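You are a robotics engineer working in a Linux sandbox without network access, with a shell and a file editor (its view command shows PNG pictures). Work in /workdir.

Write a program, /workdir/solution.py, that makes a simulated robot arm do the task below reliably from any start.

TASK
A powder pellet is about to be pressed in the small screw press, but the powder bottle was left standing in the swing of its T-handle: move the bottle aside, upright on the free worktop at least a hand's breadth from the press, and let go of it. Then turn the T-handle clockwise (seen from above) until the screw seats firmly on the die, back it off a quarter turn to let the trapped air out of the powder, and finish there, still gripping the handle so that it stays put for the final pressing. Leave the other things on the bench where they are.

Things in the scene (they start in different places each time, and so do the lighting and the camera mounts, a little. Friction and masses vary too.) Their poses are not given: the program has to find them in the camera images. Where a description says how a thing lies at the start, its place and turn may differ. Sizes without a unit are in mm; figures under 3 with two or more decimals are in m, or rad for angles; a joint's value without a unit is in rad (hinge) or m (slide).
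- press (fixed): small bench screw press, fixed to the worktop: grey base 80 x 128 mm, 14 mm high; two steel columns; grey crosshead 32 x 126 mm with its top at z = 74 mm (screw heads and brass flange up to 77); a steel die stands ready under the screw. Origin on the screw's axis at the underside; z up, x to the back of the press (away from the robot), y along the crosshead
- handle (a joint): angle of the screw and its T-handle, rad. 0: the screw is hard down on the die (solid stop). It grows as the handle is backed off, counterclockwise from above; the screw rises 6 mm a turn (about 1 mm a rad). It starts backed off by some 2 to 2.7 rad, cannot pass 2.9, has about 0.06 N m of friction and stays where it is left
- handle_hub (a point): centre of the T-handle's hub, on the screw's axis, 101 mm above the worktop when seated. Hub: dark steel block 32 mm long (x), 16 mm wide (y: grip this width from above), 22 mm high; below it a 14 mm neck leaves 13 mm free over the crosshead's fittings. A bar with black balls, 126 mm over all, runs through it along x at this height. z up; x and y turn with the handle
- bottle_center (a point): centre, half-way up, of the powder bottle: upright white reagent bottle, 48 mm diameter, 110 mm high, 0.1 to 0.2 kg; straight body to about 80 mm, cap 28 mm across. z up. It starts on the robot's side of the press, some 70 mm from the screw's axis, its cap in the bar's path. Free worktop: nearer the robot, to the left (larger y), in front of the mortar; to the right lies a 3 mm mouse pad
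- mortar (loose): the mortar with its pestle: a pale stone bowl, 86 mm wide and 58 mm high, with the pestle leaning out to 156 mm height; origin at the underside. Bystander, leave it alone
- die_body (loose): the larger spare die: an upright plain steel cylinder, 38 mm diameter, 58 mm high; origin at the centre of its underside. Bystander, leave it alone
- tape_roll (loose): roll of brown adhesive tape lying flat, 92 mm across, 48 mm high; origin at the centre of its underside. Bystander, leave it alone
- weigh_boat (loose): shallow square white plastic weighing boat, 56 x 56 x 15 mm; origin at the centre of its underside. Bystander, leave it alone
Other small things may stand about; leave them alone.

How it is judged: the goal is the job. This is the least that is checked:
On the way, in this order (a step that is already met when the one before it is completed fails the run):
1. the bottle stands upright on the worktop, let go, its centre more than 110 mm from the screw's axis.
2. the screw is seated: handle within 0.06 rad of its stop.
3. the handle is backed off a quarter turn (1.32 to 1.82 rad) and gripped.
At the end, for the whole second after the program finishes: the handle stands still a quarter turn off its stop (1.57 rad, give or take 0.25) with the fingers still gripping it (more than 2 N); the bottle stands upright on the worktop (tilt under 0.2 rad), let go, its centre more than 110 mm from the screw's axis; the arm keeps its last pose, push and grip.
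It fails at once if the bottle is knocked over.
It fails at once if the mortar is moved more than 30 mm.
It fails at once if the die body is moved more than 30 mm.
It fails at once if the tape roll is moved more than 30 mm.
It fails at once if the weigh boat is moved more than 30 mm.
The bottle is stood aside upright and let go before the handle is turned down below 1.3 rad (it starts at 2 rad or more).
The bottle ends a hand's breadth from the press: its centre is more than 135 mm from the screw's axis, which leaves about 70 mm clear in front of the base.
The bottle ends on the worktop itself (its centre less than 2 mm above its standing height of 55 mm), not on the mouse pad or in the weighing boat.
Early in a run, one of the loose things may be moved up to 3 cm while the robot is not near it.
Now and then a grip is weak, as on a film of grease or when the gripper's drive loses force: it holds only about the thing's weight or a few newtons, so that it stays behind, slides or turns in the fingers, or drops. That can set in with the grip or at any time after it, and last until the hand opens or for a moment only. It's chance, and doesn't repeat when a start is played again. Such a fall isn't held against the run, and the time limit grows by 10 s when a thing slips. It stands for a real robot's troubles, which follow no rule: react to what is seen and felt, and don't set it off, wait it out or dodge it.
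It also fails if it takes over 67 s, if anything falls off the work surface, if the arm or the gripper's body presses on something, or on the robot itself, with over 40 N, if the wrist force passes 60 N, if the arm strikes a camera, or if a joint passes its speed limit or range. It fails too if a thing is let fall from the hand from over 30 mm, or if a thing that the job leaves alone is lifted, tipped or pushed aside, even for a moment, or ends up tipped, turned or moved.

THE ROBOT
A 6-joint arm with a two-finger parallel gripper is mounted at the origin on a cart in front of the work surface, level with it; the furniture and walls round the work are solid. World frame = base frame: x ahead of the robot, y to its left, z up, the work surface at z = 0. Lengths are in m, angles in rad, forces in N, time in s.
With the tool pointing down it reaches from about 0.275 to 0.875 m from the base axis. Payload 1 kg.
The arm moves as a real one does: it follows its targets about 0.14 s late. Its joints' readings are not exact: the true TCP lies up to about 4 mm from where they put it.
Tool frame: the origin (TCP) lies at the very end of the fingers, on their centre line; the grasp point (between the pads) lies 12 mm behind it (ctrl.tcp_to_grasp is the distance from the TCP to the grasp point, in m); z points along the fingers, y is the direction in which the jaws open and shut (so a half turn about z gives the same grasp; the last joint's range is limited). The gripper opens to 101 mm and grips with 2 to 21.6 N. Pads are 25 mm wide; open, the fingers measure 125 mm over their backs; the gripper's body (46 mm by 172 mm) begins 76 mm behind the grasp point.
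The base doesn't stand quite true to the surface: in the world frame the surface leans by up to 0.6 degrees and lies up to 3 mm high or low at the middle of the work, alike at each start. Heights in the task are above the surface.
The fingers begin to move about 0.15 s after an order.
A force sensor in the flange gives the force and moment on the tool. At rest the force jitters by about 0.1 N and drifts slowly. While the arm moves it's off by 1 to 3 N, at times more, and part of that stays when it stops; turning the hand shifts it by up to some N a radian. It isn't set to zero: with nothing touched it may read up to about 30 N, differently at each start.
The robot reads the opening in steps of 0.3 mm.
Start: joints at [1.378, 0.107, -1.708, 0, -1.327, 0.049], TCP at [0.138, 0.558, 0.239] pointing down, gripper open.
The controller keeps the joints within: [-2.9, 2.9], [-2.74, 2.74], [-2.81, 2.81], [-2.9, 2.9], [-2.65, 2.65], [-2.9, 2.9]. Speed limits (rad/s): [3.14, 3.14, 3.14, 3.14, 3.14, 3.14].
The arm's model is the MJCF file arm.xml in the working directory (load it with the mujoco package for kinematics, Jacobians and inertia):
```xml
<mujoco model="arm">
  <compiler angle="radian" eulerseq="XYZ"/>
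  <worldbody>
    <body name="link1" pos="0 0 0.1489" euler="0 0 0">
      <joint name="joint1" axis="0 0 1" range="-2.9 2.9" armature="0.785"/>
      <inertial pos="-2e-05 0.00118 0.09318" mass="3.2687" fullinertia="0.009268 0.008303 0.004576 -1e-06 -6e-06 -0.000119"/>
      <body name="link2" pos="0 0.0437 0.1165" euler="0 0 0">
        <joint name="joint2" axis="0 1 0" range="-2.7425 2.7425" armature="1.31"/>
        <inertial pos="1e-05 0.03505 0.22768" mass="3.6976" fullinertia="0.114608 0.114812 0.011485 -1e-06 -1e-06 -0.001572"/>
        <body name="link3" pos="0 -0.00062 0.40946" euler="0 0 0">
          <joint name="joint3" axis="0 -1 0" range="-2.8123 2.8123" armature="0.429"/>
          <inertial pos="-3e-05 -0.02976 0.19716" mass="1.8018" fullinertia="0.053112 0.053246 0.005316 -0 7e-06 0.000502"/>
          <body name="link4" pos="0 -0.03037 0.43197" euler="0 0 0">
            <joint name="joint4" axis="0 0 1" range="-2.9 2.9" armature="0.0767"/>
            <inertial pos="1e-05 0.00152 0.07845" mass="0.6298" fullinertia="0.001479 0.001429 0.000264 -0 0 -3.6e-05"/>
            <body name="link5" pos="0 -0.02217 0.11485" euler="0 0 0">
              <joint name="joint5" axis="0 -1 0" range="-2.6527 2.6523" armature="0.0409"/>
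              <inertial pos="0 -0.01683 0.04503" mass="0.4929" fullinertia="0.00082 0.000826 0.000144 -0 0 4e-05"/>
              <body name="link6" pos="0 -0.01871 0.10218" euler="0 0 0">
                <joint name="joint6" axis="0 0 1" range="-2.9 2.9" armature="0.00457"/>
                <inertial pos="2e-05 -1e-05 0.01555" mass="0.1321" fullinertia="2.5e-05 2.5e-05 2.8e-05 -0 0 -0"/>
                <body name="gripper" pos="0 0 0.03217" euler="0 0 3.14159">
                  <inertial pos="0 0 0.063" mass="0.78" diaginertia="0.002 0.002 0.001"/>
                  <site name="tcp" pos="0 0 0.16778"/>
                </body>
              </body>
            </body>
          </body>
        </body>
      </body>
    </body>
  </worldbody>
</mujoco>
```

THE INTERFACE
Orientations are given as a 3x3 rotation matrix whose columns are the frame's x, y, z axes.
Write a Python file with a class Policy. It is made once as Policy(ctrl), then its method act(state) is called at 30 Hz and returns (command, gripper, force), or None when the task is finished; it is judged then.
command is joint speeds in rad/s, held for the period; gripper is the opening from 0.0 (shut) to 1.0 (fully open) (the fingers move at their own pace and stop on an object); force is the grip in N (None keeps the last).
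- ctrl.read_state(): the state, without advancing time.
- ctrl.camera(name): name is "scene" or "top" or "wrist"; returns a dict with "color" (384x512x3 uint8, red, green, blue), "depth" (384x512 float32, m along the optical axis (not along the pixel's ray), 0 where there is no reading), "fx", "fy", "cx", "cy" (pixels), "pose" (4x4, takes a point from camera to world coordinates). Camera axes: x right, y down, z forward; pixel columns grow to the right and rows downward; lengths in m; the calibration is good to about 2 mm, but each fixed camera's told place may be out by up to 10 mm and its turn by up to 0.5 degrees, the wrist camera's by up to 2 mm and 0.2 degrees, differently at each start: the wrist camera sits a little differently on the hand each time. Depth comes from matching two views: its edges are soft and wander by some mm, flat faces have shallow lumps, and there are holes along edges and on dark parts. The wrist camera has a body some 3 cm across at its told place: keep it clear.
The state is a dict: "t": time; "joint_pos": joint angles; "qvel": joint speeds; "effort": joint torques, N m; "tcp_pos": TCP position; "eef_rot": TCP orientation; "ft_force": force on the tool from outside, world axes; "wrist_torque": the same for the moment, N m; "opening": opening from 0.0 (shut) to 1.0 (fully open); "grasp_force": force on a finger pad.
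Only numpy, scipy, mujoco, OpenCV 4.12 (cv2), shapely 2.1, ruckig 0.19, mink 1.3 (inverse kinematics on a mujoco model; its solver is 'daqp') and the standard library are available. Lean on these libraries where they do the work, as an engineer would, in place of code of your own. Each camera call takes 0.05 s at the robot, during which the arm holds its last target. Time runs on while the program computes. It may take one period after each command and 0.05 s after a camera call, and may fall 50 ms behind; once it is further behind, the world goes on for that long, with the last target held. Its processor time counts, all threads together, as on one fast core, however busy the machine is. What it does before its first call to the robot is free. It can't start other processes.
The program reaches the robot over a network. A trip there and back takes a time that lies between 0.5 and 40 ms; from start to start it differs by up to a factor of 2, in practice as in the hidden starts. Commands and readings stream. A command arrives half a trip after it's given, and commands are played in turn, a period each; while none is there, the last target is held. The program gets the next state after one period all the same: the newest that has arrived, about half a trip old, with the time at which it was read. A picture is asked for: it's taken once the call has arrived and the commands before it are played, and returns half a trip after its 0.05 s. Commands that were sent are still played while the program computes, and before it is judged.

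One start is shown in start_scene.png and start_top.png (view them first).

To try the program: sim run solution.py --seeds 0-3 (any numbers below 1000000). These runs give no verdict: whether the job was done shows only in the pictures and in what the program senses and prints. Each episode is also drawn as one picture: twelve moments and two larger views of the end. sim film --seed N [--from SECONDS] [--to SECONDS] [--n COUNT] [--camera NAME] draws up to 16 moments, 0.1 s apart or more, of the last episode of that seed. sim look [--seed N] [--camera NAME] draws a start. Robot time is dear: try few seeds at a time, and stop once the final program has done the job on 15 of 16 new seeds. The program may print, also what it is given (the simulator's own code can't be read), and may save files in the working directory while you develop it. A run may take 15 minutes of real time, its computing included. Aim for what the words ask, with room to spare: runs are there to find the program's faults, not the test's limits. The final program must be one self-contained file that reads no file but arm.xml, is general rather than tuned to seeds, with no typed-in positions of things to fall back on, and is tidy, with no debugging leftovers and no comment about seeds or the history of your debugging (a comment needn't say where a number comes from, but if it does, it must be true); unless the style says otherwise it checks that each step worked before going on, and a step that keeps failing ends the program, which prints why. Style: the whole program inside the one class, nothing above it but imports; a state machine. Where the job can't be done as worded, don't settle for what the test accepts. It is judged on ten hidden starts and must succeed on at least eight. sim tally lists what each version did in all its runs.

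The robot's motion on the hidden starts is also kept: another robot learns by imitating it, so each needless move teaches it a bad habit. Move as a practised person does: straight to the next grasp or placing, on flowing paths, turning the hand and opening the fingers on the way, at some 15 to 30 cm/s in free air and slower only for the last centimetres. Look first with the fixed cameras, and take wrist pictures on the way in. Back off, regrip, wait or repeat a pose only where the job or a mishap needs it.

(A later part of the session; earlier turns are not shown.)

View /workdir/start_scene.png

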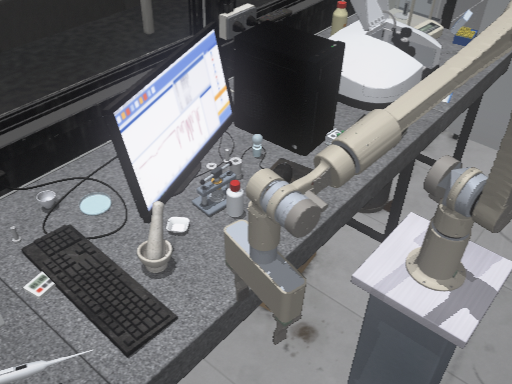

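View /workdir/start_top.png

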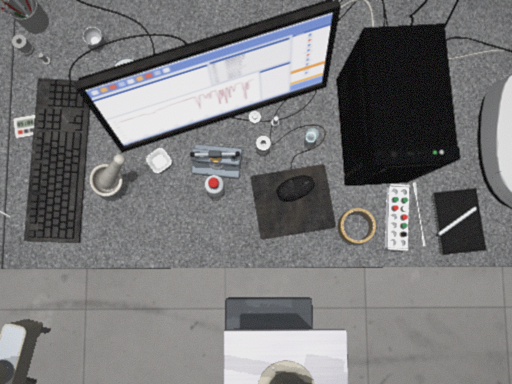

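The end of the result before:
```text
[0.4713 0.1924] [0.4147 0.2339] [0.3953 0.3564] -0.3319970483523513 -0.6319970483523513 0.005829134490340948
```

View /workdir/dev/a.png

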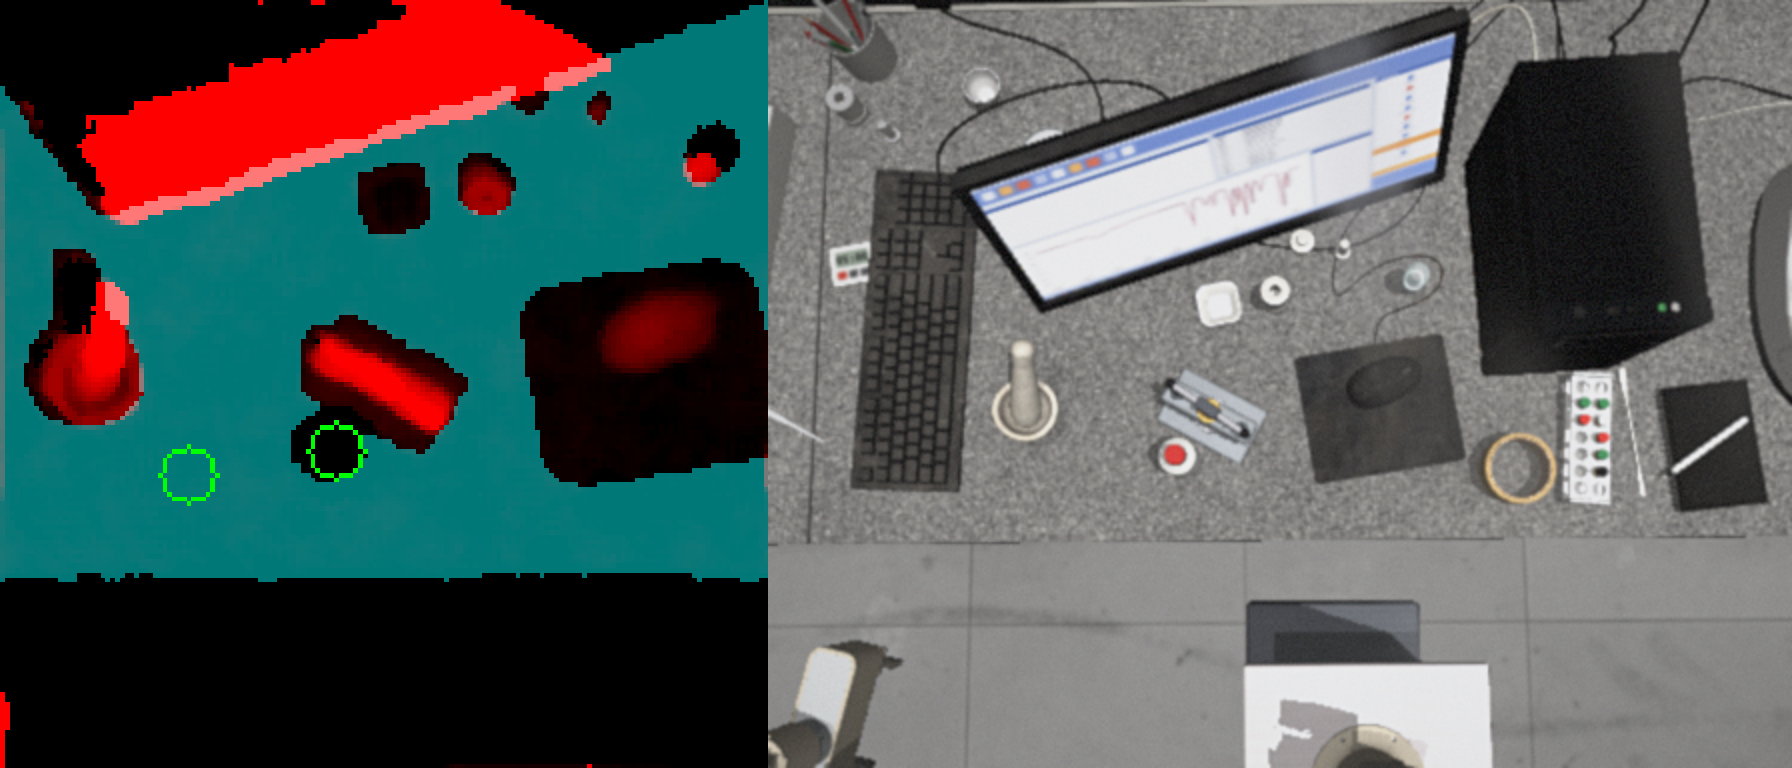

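```bash
cd /workdir; PYTHONPATH=dev python - <<'E'
from ed import *
R("with the fingers blanked out","with the hand itself blanked out")
R('''        cloud[cv2.dilate(np.uint8(fingers),''','''        body = (np.abs(x) < 0.045) & (np.abs(y) < 0.095) & (z < -0.065)
        cloud[cv2.dilate(np.uint8(fingers | body),''')
R('''        ways = np.linspace''','''        ways = np.linspace''')
R('''        points = points[np.linalg.norm(points[:, :2] - self.bottle, axis=1) > self.BOTTLE_RADIUS + 0.016]
        relief''','''        points = self.around(points, self.hub, self.CELL * (self.CELLS // 2))
        points = points[np.linalg.norm(points[:, :2] - self.bottle, axis=1) > self.BOTTLE_RADIUS + 0.016]
        relief''')
R('''            points = self.around(self.wrist_view[::2, ::2], self.hub, 0.3)
            self.relief = np.maximum(self.relief, self.map_heights(points))
''','''            self.relief = np.maximum(self.relief, self.map_heights(self.wrist_view[::2, ::2]))
''')
W()
E
sim run dev/logged.py --seeds 1007,1002
cat > dev/off5.py <<'E'
import sys,os; sys.path[:0]=['dev','.']
from off2 import *
c,p=mk(10);ims=[]
for f in sorted(glob.glob('dev/log_*.pkl'),key=os.path.getmtime)[-12:]:
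    log,pics=pickle.load(open(f,'rb'));st,n,pic=pics[0];c.d['wrist']=pic;p.sensed=st;p.look_at_bottle();p.hub=p.bottle
    h=pic['pose']@p.mount; z=((p.cloud(pic)-h[:3,3])@h[:3,:3])[...,2]
    print(f,'body px',(z<-.07).sum(),'left above 0.165:',((p.height(p.wrist_view)>.165)&(p.wrist_view[...,0]<.58)).sum())
    ims.append(cv2.resize(cv2.applyColorMap(np.uint8(np.clip(p.map_heights(p.wrist_view[::2,::2])*6000,0,255)),cv2.COLORMAP_TURBO)[::-1,::-1],None,fx=2,fy=2,interpolation=0))
cv2.imwrite('dev/a.png',np.vstack([np.hstack(ims[i:i+4]) for i in (0,4,8)]))
E
python dev/off5.py
```

View /workdir/dev/a.png

```text
seed 1007: ran (14.52 s)
  peaks (forces smoothed over 0.04 s; joint_speed as a share of its limit): {'wrist_N': 7.26, 'joint_speed': 0.65}
  printed:
       yaw 0.80->0.30 at [0.414 0.235];   yaw 0.30->0.30 at [0.421 0.244];   hub True [10.   6.7] 0.958;   load True 66.6->67.2 tilt -0.02;   load True 67.2->67.3 tilt -0.01;   load True 67.3->65.2 tilt -0.01;   hub True [-1.5  3.4] 0.959;   bar-hand True 0.0
    Done: bottle 178 mm from the screw, screw seated after 2.22 rad, backed off 1.57 rad
    log_4778 hub [0.478 0.204] lean 0.0 give [ 3.2 -4.4 -0.6] byaw -0.33 spot [0.403 0.365] maxT 0.83 reach_bottle@0.1 grip_bottle@2.6 lift_bottle@3.1 carry_bottle@3.5 set_down@4.8 release_bottle@5.5 reach_handle@5.8 grip_handle@7.9 seat_screw@8.4 back_off@11.2 confirm@13.0 end@13.2
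seed 1002: ran (16.22 s)
  peaks (forces smoothed over 0.04 s; joint_speed as a share of its limit): {'wrist_N': 5.95, 'joint_speed': 0.63}
  printed:
       yaw 0.82->0.50 at [0.506 0.201];   yaw 0.50->0.50 at [0.503 0.213];   hub False [0. 0.] 1.502;   load True 67.0->67.0 tilt -0.01;   load True 67.0->67.1 tilt -0.01;   load True 67.1->63.2 tilt -0.02;   hub True [-3.9  9.9] 1.499;   bar-hand True 0.001
    Done: bottle 172 mm from the screw, screw seated after 2.56 rad, backed off 1.56 rad
    log_5705 hub [0.571 0.192] lean 0.0 give [ 2.9 -2.3 -0.9] byaw 0.22 spot [0.439 0.302] maxT 0.94 reach_bottle@0.1 grip_bottle@3.0 lift_bottle@3.5 carry_bottle@4.0 set_down@5.1 release_bottle@5.8 reach_handle@6.1 grip_handle@8.7 seat_screw@9.2 back_off@12.8 confirm@14.6 end@14.9
seed 1002 drawn, picture: /workdir/pics/film_39_1002.png
seed 1007 drawn, picture: /workdir/pics/film_39_1007.png
2 run
dev/log_5247.pkl body px 0 left above 0.165: 0
dev/log_5625.pkl body px 0 left above 0.165: 0
dev/log_4342.pkl body px 0 left above 0.165: 0
dev/log_5156.pkl body px 0 left above 0.165: 82
dev/log_5926.pkl body px 0 left above 0.165: 0
dev/log_4724.pkl body px 0 left above 0.165: 0
dev/log_4280.pkl body px 0 left above 0.165: 0
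dev/log_4319.pkl body px 0 left above 0.165: 0
dev/log_5711.pkl body px 0 left above 0.165: 0
dev/log_5235.pkl body px 0 left above 0.165: 0
dev/log_5705.pkl body px 0 left above 0.165: 0
dev/log_4778.pkl body px 0 left above 0.165: 0
```

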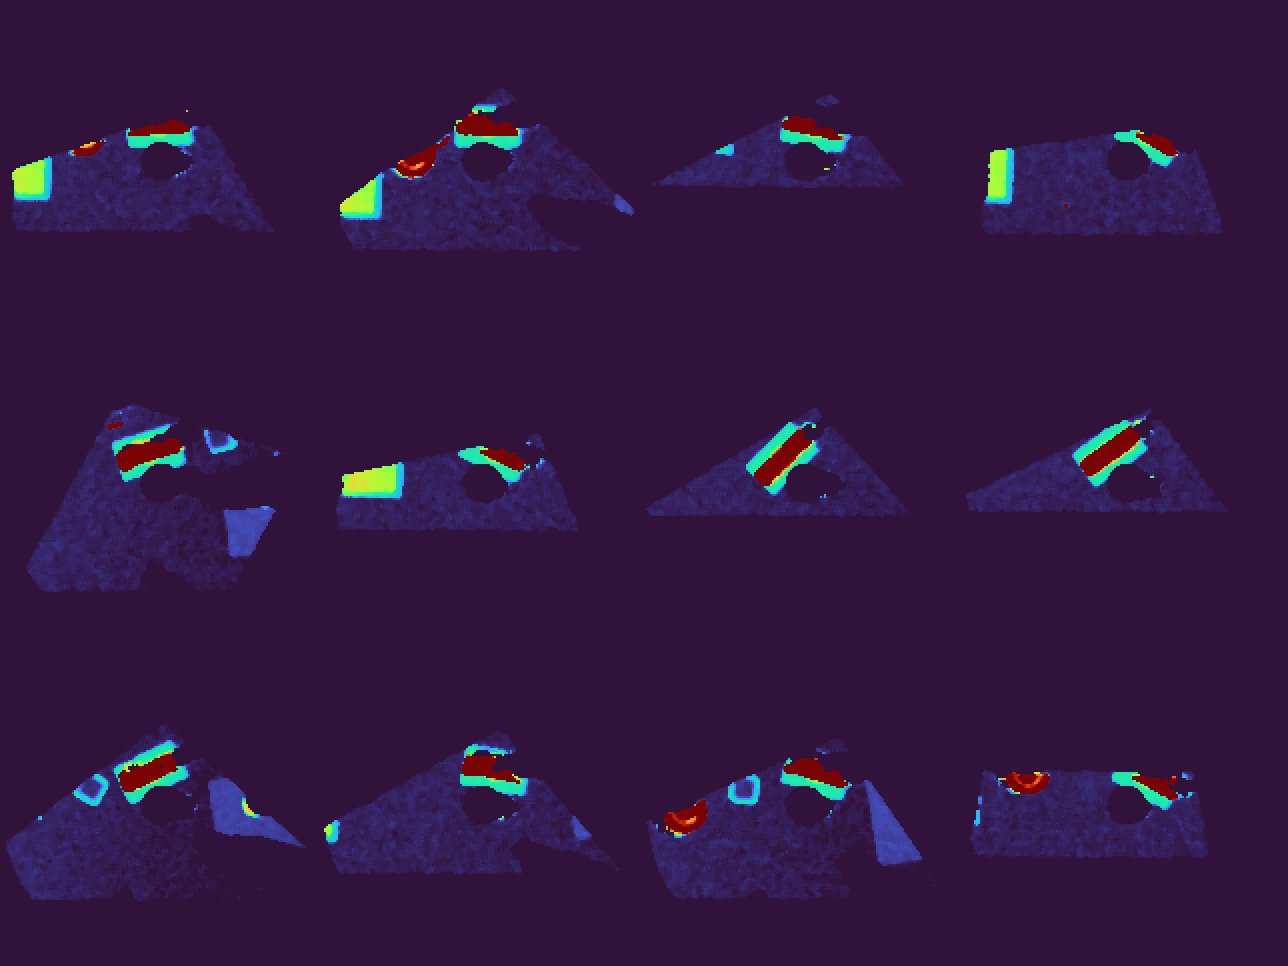

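```bash
cd /workdir; cat > dev/off6.py <<'E'
import sys,os; sys.path[:0]=['dev','.']
from off2 import *
c,p=mk(10)
for f in ('4778','5156'):
    log,pics=pickle.load(open(f'dev/log_{f}.pkl','rb'));st,n,pic=pics[0];p.sensed=st
    h=pic['pose']@p.mount; cl=p.cloud(pic);L=((cl-h[:3,3])@h[:3,:3]);x,y,z=L.transpose(2,0,1);side=abs(y)-p.jaw_gap()/2
    m=cv2.dilate(np.uint8((abs(x)<.018)&(side>-.002)&(side<.02)&(z<.015)),np.ones((19,19),'uint8'))==0
    k=m&(cl[...,2]>.125);r,cc=np.nonzero(k);print(f,k.sum(),'rows',r.min(),r.max(),'cols',cc.min(),cc.max(),L[k].min(0),L[k].max(0))
E
python dev/off6.py; python dev/w2.py 4778 5705
```

View /workdir/dev/a.png

```text
4778 200 rows 379 383 cols 0 63 [-0.0932 -0.1347 -0.0682] [ 0.0214 -0.0526  0.0531]
5156 82 rows 382 383 cols 0 50 [-0.0017 -0.0788 -0.0638] [ 0.0171 -0.0584 -0.044 ]
```

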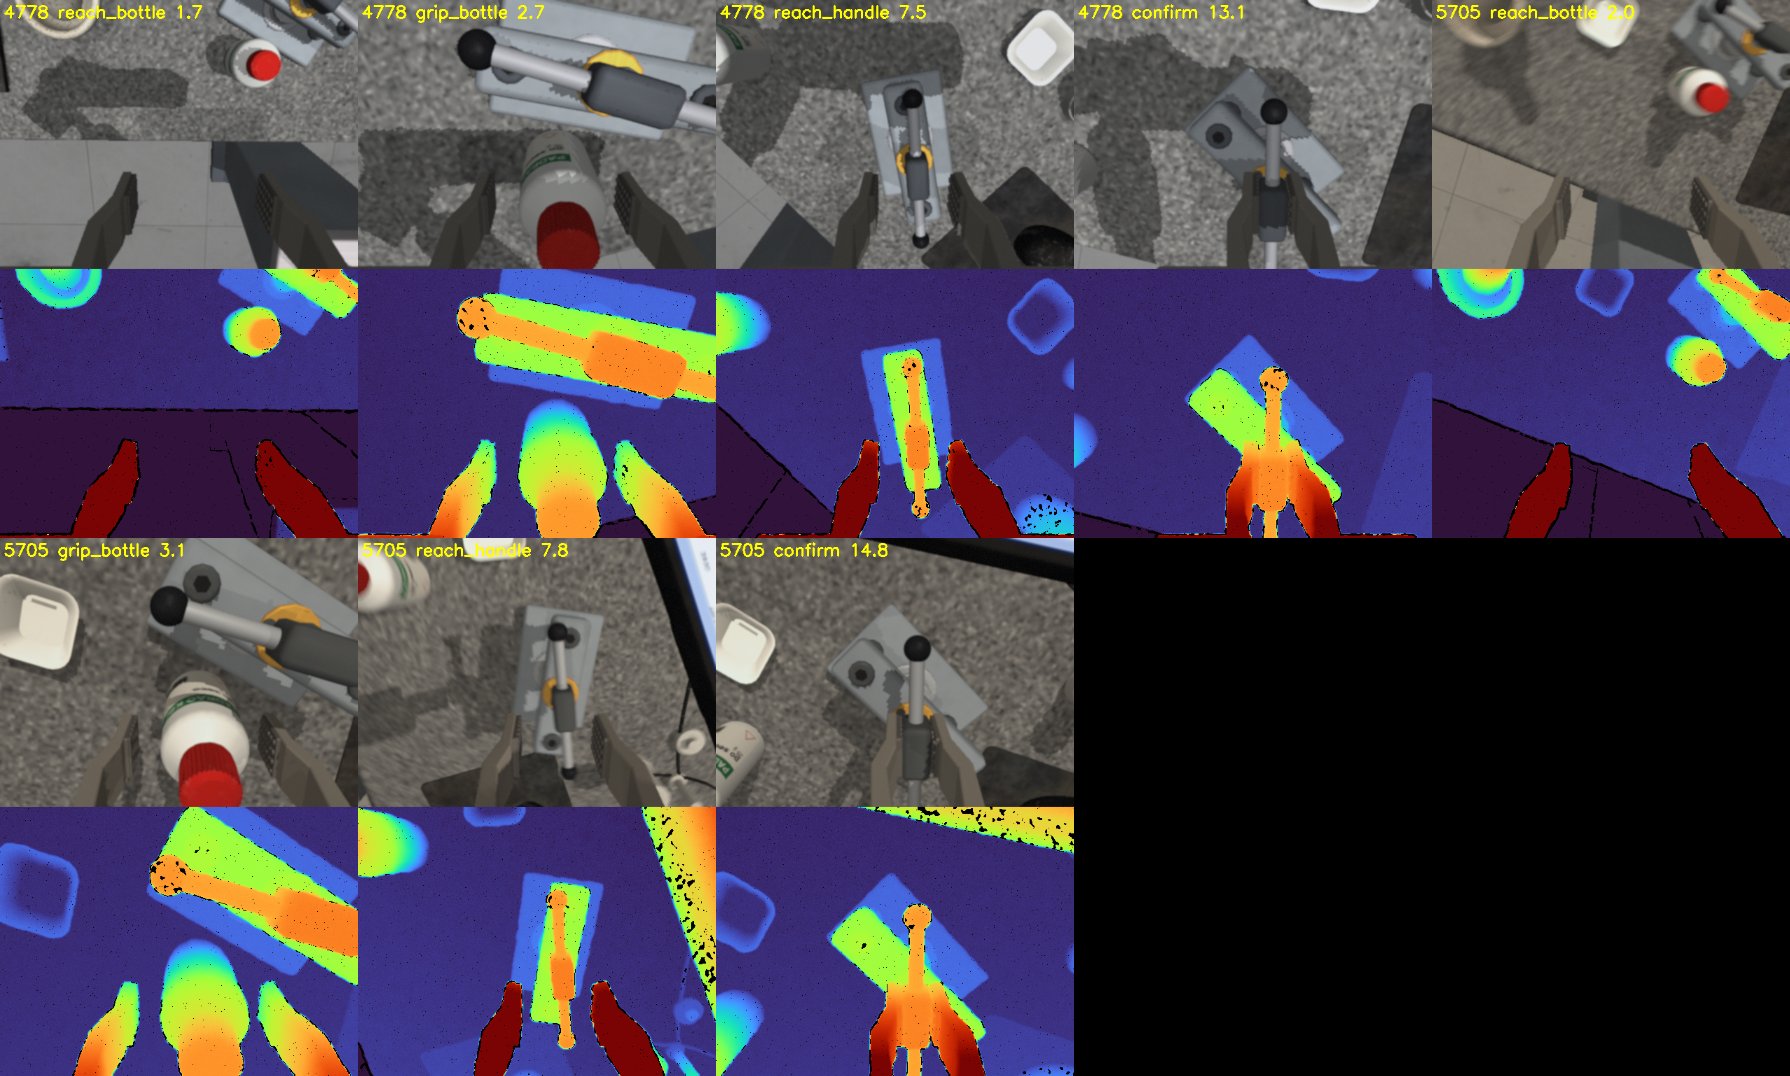

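```bash
cd /workdir; PYTHONPATH=dev python - <<'E'
from ed import *
R('''        body = (np.abs(x) < 0.045) & (np.abs(y) < 0.095) & (z < -0.065)
''','')
R("fingers | body","fingers")
R('''        return picture, cloud
''','''        cloud[-14:] = np.nan  # the edge of the gripper's body smears the depth in the last rows
        return picture, cloud
''')
W()
E
python dev/off5.py; for r in 2000-2003 2004-2007; do sim run solution.py --seeds $r; done
```

```text
dev/log_5247.pkl body px 0 left above 0.165: 0
dev/log_5625.pkl body px 0 left above 0.165: 0
dev/log_4342.pkl body px 0 left above 0.165: 0
dev/log_5156.pkl body px 0 left above 0.165: 0
dev/log_5926.pkl body px 0 left above 0.165: 0
dev/log_4724.pkl body px 0 left above 0.165: 0
dev/log_4280.pkl body px 0 left above 0.165: 0
dev/log_4319.pkl body px 0 left above 0.165: 0
dev/log_5711.pkl body px 0 left above 0.165: 0
dev/log_5235.pkl body px 0 left above 0.165: 0
dev/log_5705.pkl body px 0 left above 0.165: 0
dev/log_4778.pkl body px 0 left above 0.165: 0
seed 2000: ran (15.38 s)
  peaks (forces smoothed over 0.04 s; joint_speed as a share of its limit): {'wrist_N': 5.95, 'joint_speed': 0.6}
  printed:
    Done: bottle 183 mm from the screw, screw seated after 2.35 rad, backed off 1.54 rad
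seed 2001: ran (14.52 s)
  peaks (forces smoothed over 0.04 s; joint_speed as a share of its limit): {'wrist_N': 6.23, 'joint_speed': 0.6}
  printed:
    Done: bottle 182 mm from the screw, screw seated after 2.14 rad, backed off 1.57 rad
seed 2002: ran (15.72 s)
  peaks (forces smoothed over 0.04 s; joint_speed as a share of its limit): {'wrist_N': 7.06, 'joint_speed': 0.6}
  printed:
    Done: bottle 182 mm from the screw, screw seated after 2.60 rad, backed off 1.56 rad
seed 2003: ran (14.81 s, 0.07 s of it while the program computed)
  peaks (forces smoothed over 0.04 s; joint_speed as a share of its limit): {'wrist_N': 4.83, 'joint_speed': 0.59}
  printed:
    Done: bottle 181 mm from the screw, screw seated after 2.18 rad, backed off 1.60 rad
seed 2000 drawn, picture: /workdir/pics/film_43_2000.png
seed 2001 drawn, picture: /workdir/pics/film_43_2001.png
seed 2002 drawn, picture: /workdir/pics/film_43_2002.png
seed 2003 drawn, picture: /workdir/pics/film_43_2003.png
4 run
seed 2004: ran (15.02 s)
  peaks (forces smoothed over 0.04 s; joint_speed as a share of its limit): {'wrist_N': 5.9, 'joint_speed': 0.63}
  printed:
    Done: bottle 181 mm from the screw, screw seated after 2.13 rad, backed off 1.59 rad
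seed 2005: ran (14.47 s)
  peaks (forces smoothed over 0.04 s; joint_speed as a share of its limit): {'wrist_N': 7.35, 'joint_speed': 0.64}
  printed:
    Done: bottle 177 mm from the screw, screw seated after 1.99 rad, backed off 1.56 rad
seed 2006: ran (16.28 s)
  peaks (forces smoothed over 0.04 s; joint_speed as a share of its limit): {'wrist_N': 5.32, 'joint_speed': 0.65}
  printed:
    Done: bottle 179 mm from the screw, screw seated after 2.63 rad, backed off 1.57 rad
seed 2007: ran (15.64 s)
  peaks (forces smoothed over 0.04 s; joint_speed as a share of its limit): {'wrist_N': 6.66, 'joint_speed': 0.47}
  printed:
    Done: bottle 182 mm from the screw, screw seated after 2.46 rad, backed off 1.58 rad
seed 2004 drawn, picture: /workdir/pics/film_47_2004.png
seed 2005 drawn, picture: /workdir/pics/film_47_2005.png
seed 2006 drawn, picture: /workdir/pics/film_47_2006.png
seed 2007 drawn, picture: /workdir/pics/film_47_2007.png
4 run
```

```bash
cd /workdir; for r in 2008-2011 2012-2015; do sim run solution.py --seeds $r; done
for s in $(seq 2000 2015); do f=$(sim look --seed $s --camera top | awk '{print $2}'); cp $f dev/looks/$s.png; done
python - <<'E'
import cv2,numpy as np,glob
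ims=[]
for s in range(2000,2016):
    a=cv2.resize(cv2.imread(f'dev/looks/{s}.png'),(600,450)); f=cv2.imread(glob.glob(f'pics/film_*_{s}.png')[0]); b=f[675:,600:]
    im=np.hstack([a[100:330,90:490],b[100:330,90:490],cv2.resize(f[675:,130:520],(200,230))]); cv2.putText(im,str(s),(2,15),0,.6,(0,255,255),2); ims.append(im)
cv2.imwrite('dev/a.png',np.vstack([np.hstack(ims[i:i+2]) for i in range(0,16,2)]))
E
sim tally | tail -20
```

View /workdir/dev/a.png

```text
seed 2008: ran (14.27 s)
  peaks (forces smoothed over 0.04 s; joint_speed as a share of its limit): {'wrist_N': 5.44, 'joint_speed': 0.61}
  printed:
    Done: bottle 181 mm from the screw, screw seated after 2.02 rad, backed off 1.54 rad
seed 2009: ran (15.57 s)
  peaks (forces smoothed over 0.04 s; joint_speed as a share of its limit): {'wrist_N': 5.69, 'joint_speed': 0.62}
  printed:
    Done: bottle 181 mm from the screw, screw seated after 2.49 rad, backed off 1.57 rad
seed 2010: ran (14.12 s)
  peaks (forces smoothed over 0.04 s; joint_speed as a share of its limit): {'wrist_N': 4.41, 'joint_speed': 0.54}
  printed:
    Done: bottle 183 mm from the screw, screw seated after 2.12 rad, backed off 1.58 rad
seed 2011: ran (14.08 s)
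  peaks (forces smoothed over 0.04 s; joint_speed as a share of its limit): {'wrist_N': 6.9, 'joint_speed': 0.52}
  printed:
    Done: bottle 179 mm from the screw, screw seated after 2.02 rad, backed off 1.58 rad
seed 2008 drawn, picture: /workdir/pics/film_51_2008.png
seed 2009 drawn, picture: /workdir/pics/film_51_2009.png
seed 2010 drawn, picture: /workdir/pics/film_51_2010.png
seed 2011 drawn, picture: /workdir/pics/film_51_2011.png
4 run
seed 2012: ran (14.15 s)
  peaks (forces smoothed over 0.04 s; joint_speed as a share of its limit): {'wrist_N': 6.24, 'joint_speed': 0.59}
  printed:
    Done: bottle 181 mm from the screw, screw seated after 2.02 rad, backed off 1.57 rad
seed 2013: ran (16.14 s)
  peaks (forces smoothed over 0.04 s; joint_speed as a share of its limit): {'wrist_N': 7.25, 'joint_speed': 0.63}
  printed:
    Done: bottle 178 mm from the screw, screw seated after 2.63 rad, backed off 1.58 rad
seed 2014: ran (15.64 s)
  peaks (forces smoothed over 0.04 s; joint_speed as a share of its limit): {'wrist_N': 6.72, 'joint_speed': 0.62}
  printed:
    Done: bottle 180 mm from the screw, screw seated after 2.47 rad, backed off 1.60 rad
seed 2015: ran (15.4 s)
  peaks (forces smoothed over 0.04 s; joint_speed as a share of its limit): {'wrist_N': 6.34, 'joint_speed': 0.48}
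  printed:
    Done: bottle 180 mm from the screw, screw seated after 2.18 rad, backed off 1.57 rad
seed 2012 drawn, picture: /workdir/pics/film_55_2012.png
seed 2013 drawn, picture: /workdir/pics/film_55_2013.png
seed 2014 drawn, picture: /workdir/pics/film_55_2014.png
seed 2015 drawn, picture: /workdir/pics/film_55_2015.png
4 run
version 1, dev/cap.py: 11 runs, on seeds 0-5,14,18,23,31,1007; peak wrist force 0 N, highest fall 0 mm, largest shift of a thing to be left alone 0 mm
version 2, dev/probe.py: 2 runs, on seeds 6-7; peak wrist force 2 N, highest fall 0 mm, largest shift of a thing to be left alone 0 mm
version 3, dev/logged.py: 2 runs, on seeds 0-1; peak wrist force 5 N, highest fall 0 mm, largest shift of a thing to be left alone 0 mm
version 4, dev/logged.py: 2 runs, on seeds 0-1; peak wrist force 3 N, highest fall 0 mm, largest shift of a thing to be left alone 0 mm
version 5, dev/logged.py: 2 runs, on seeds 0-1; peak wrist force 7 N, highest fall 0 mm, largest shift of a thing to be left alone 0 mm
version 6, dev/logged.py: 4 runs, on seeds 14,19,23,40; peak wrist force 7 N, highest fall 0 mm, largest shift of a thing to be left alone 0 mm
version 7, dev/injected.py: 2 runs, on seeds 15,31; peak wrist force 5 N, highest fall 0 mm, largest shift of a thing to be left alone 0 mm
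version 8, dev/tailed.py: 3 runs, on seeds 9,14,44; peak wrist force 7 N, highest fall 0 mm, largest shift of a thing to be left alone 0 mm
version 9, dev/tilted.py: 1 runs, on seeds 13; peak wrist force 7 N, highest fall 0 mm, largest shift of a thing to be left alone 0 mm
version 10, solution.py: 8 runs, on seeds 1000-1007; peak wrist force 7 N, highest fall 0 mm, largest shift of a thing to be left alone 0 mm
version 11, dev/logged.py: 2 runs, on seeds 1002,1007; peak wrist force 7 N, highest fall 0 mm, largest shift of a thing to be left alone 0 mm
version 12, solution.py as it stands: 16 runs, on seeds 2000-2015; peak wrist force 7 N, highest fall 0 mm, largest shift of a thing to be left alone 0 mm
```

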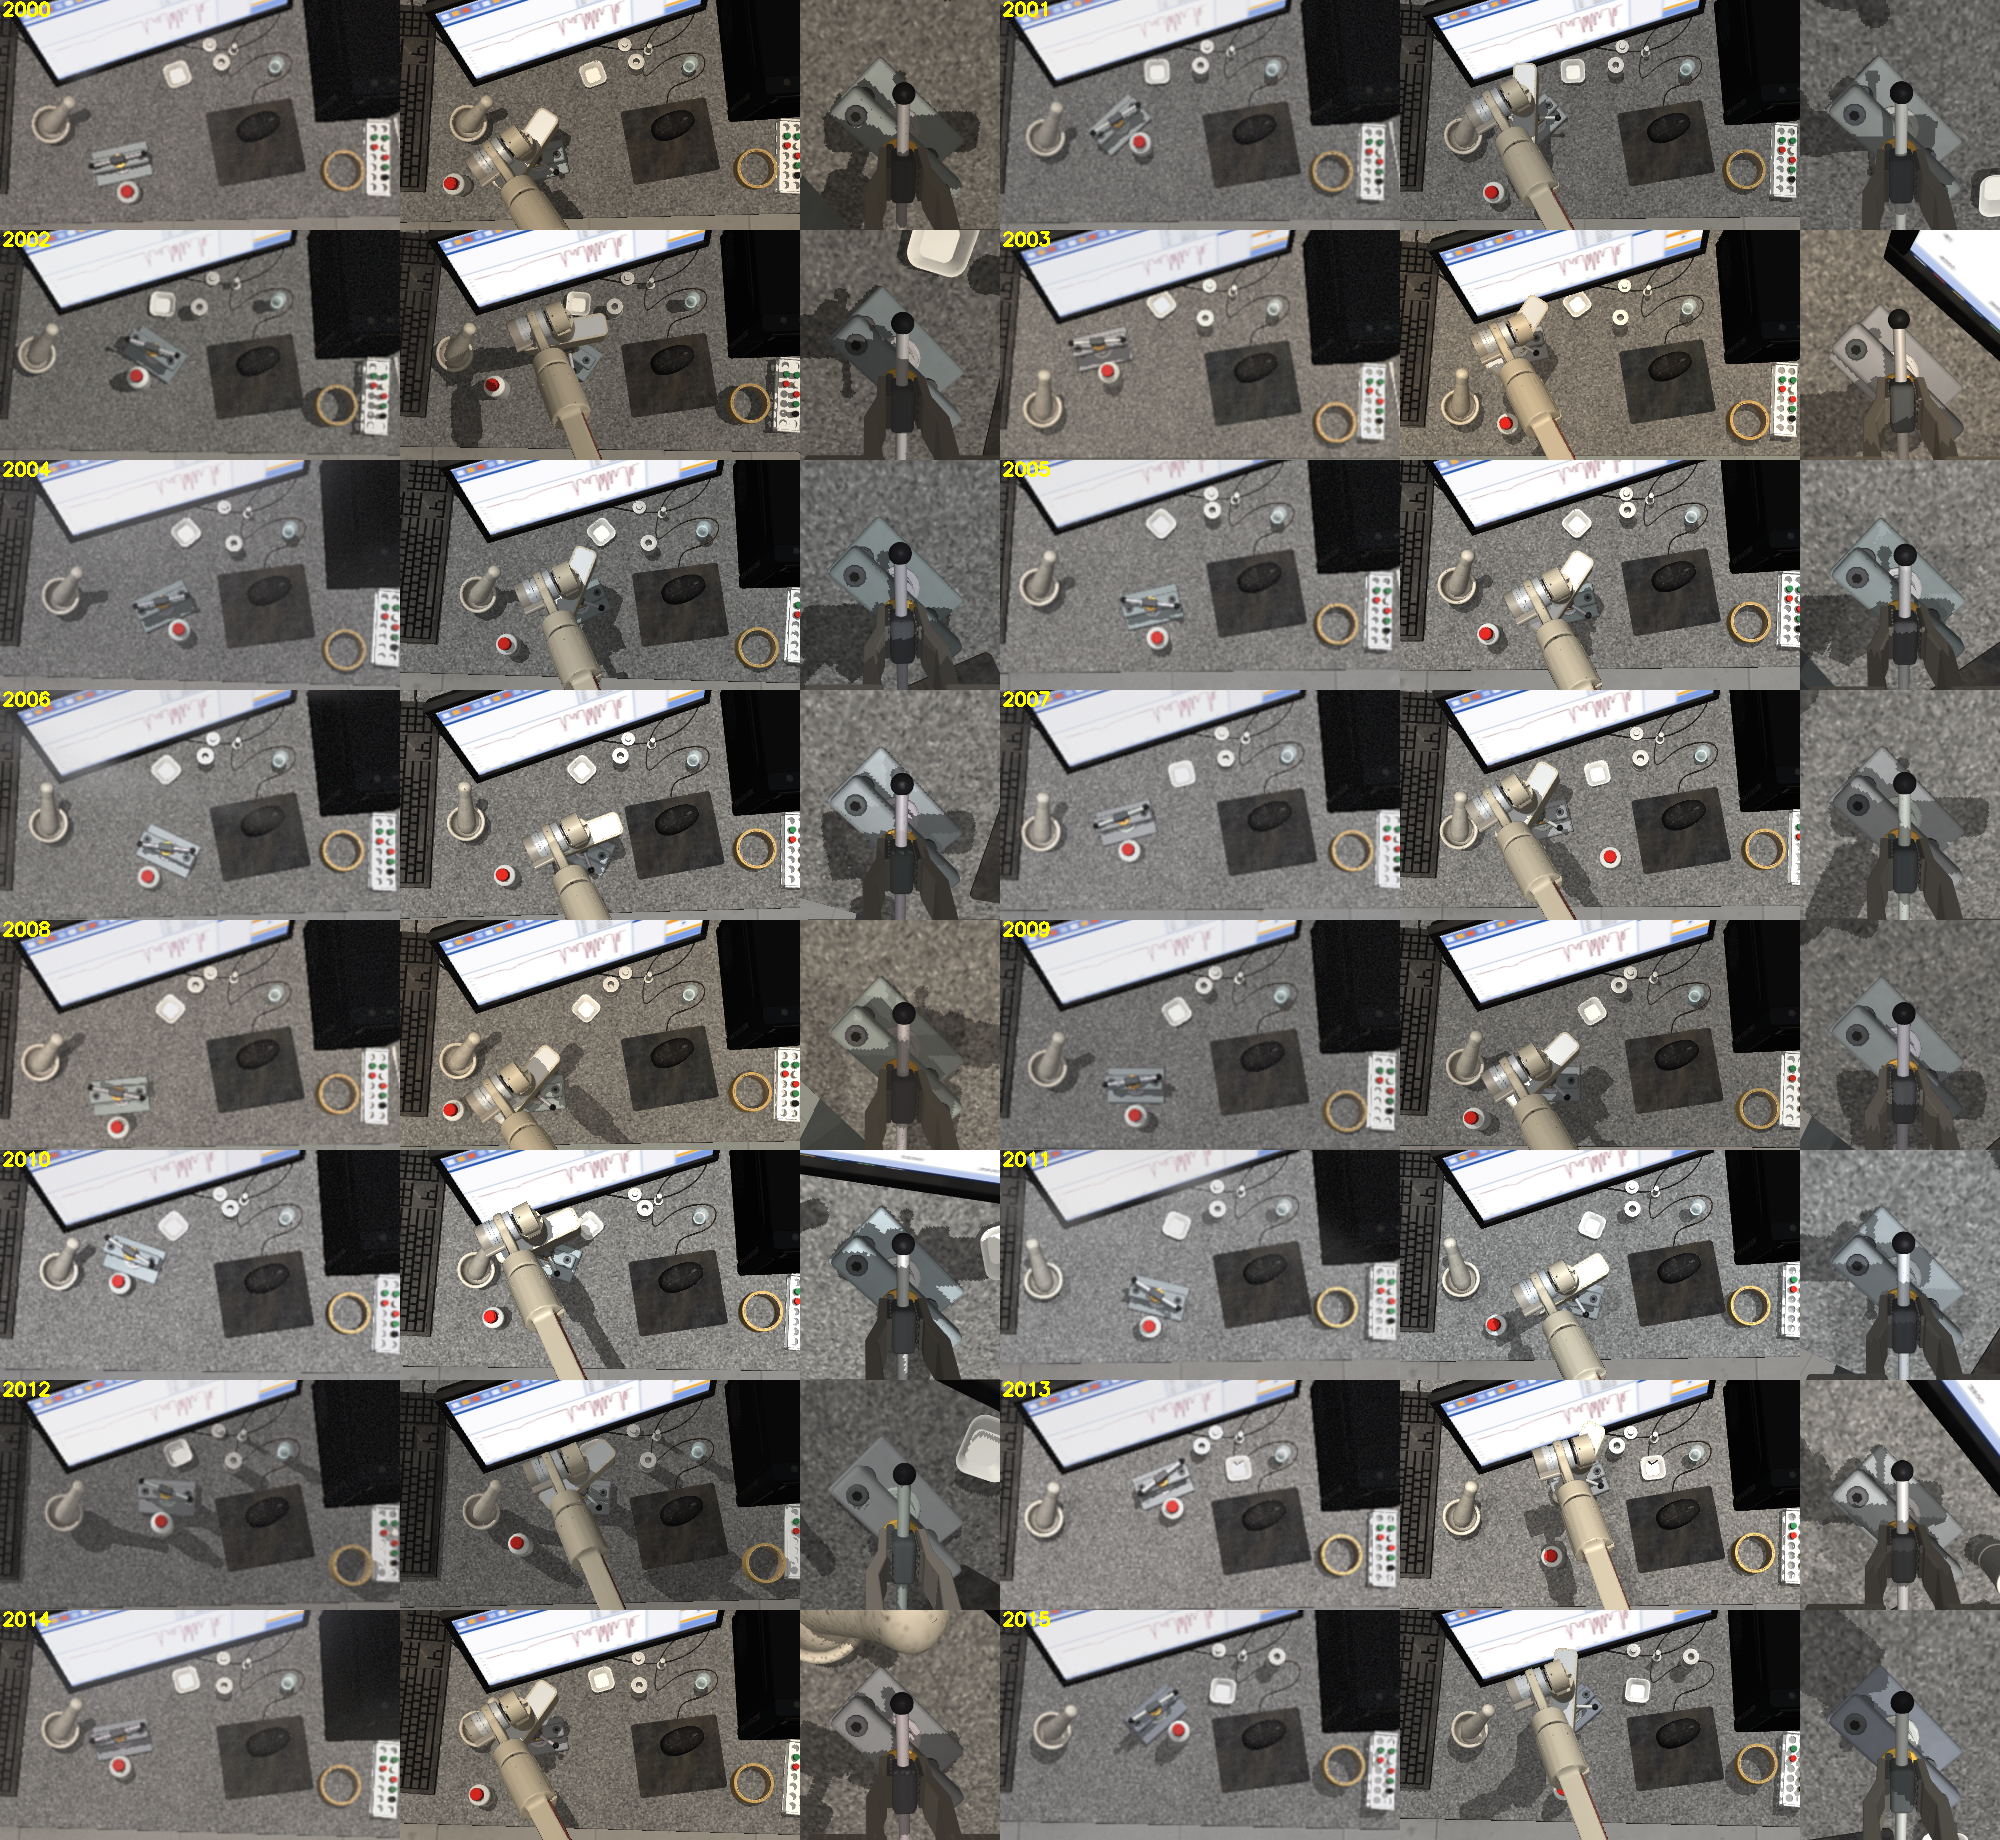

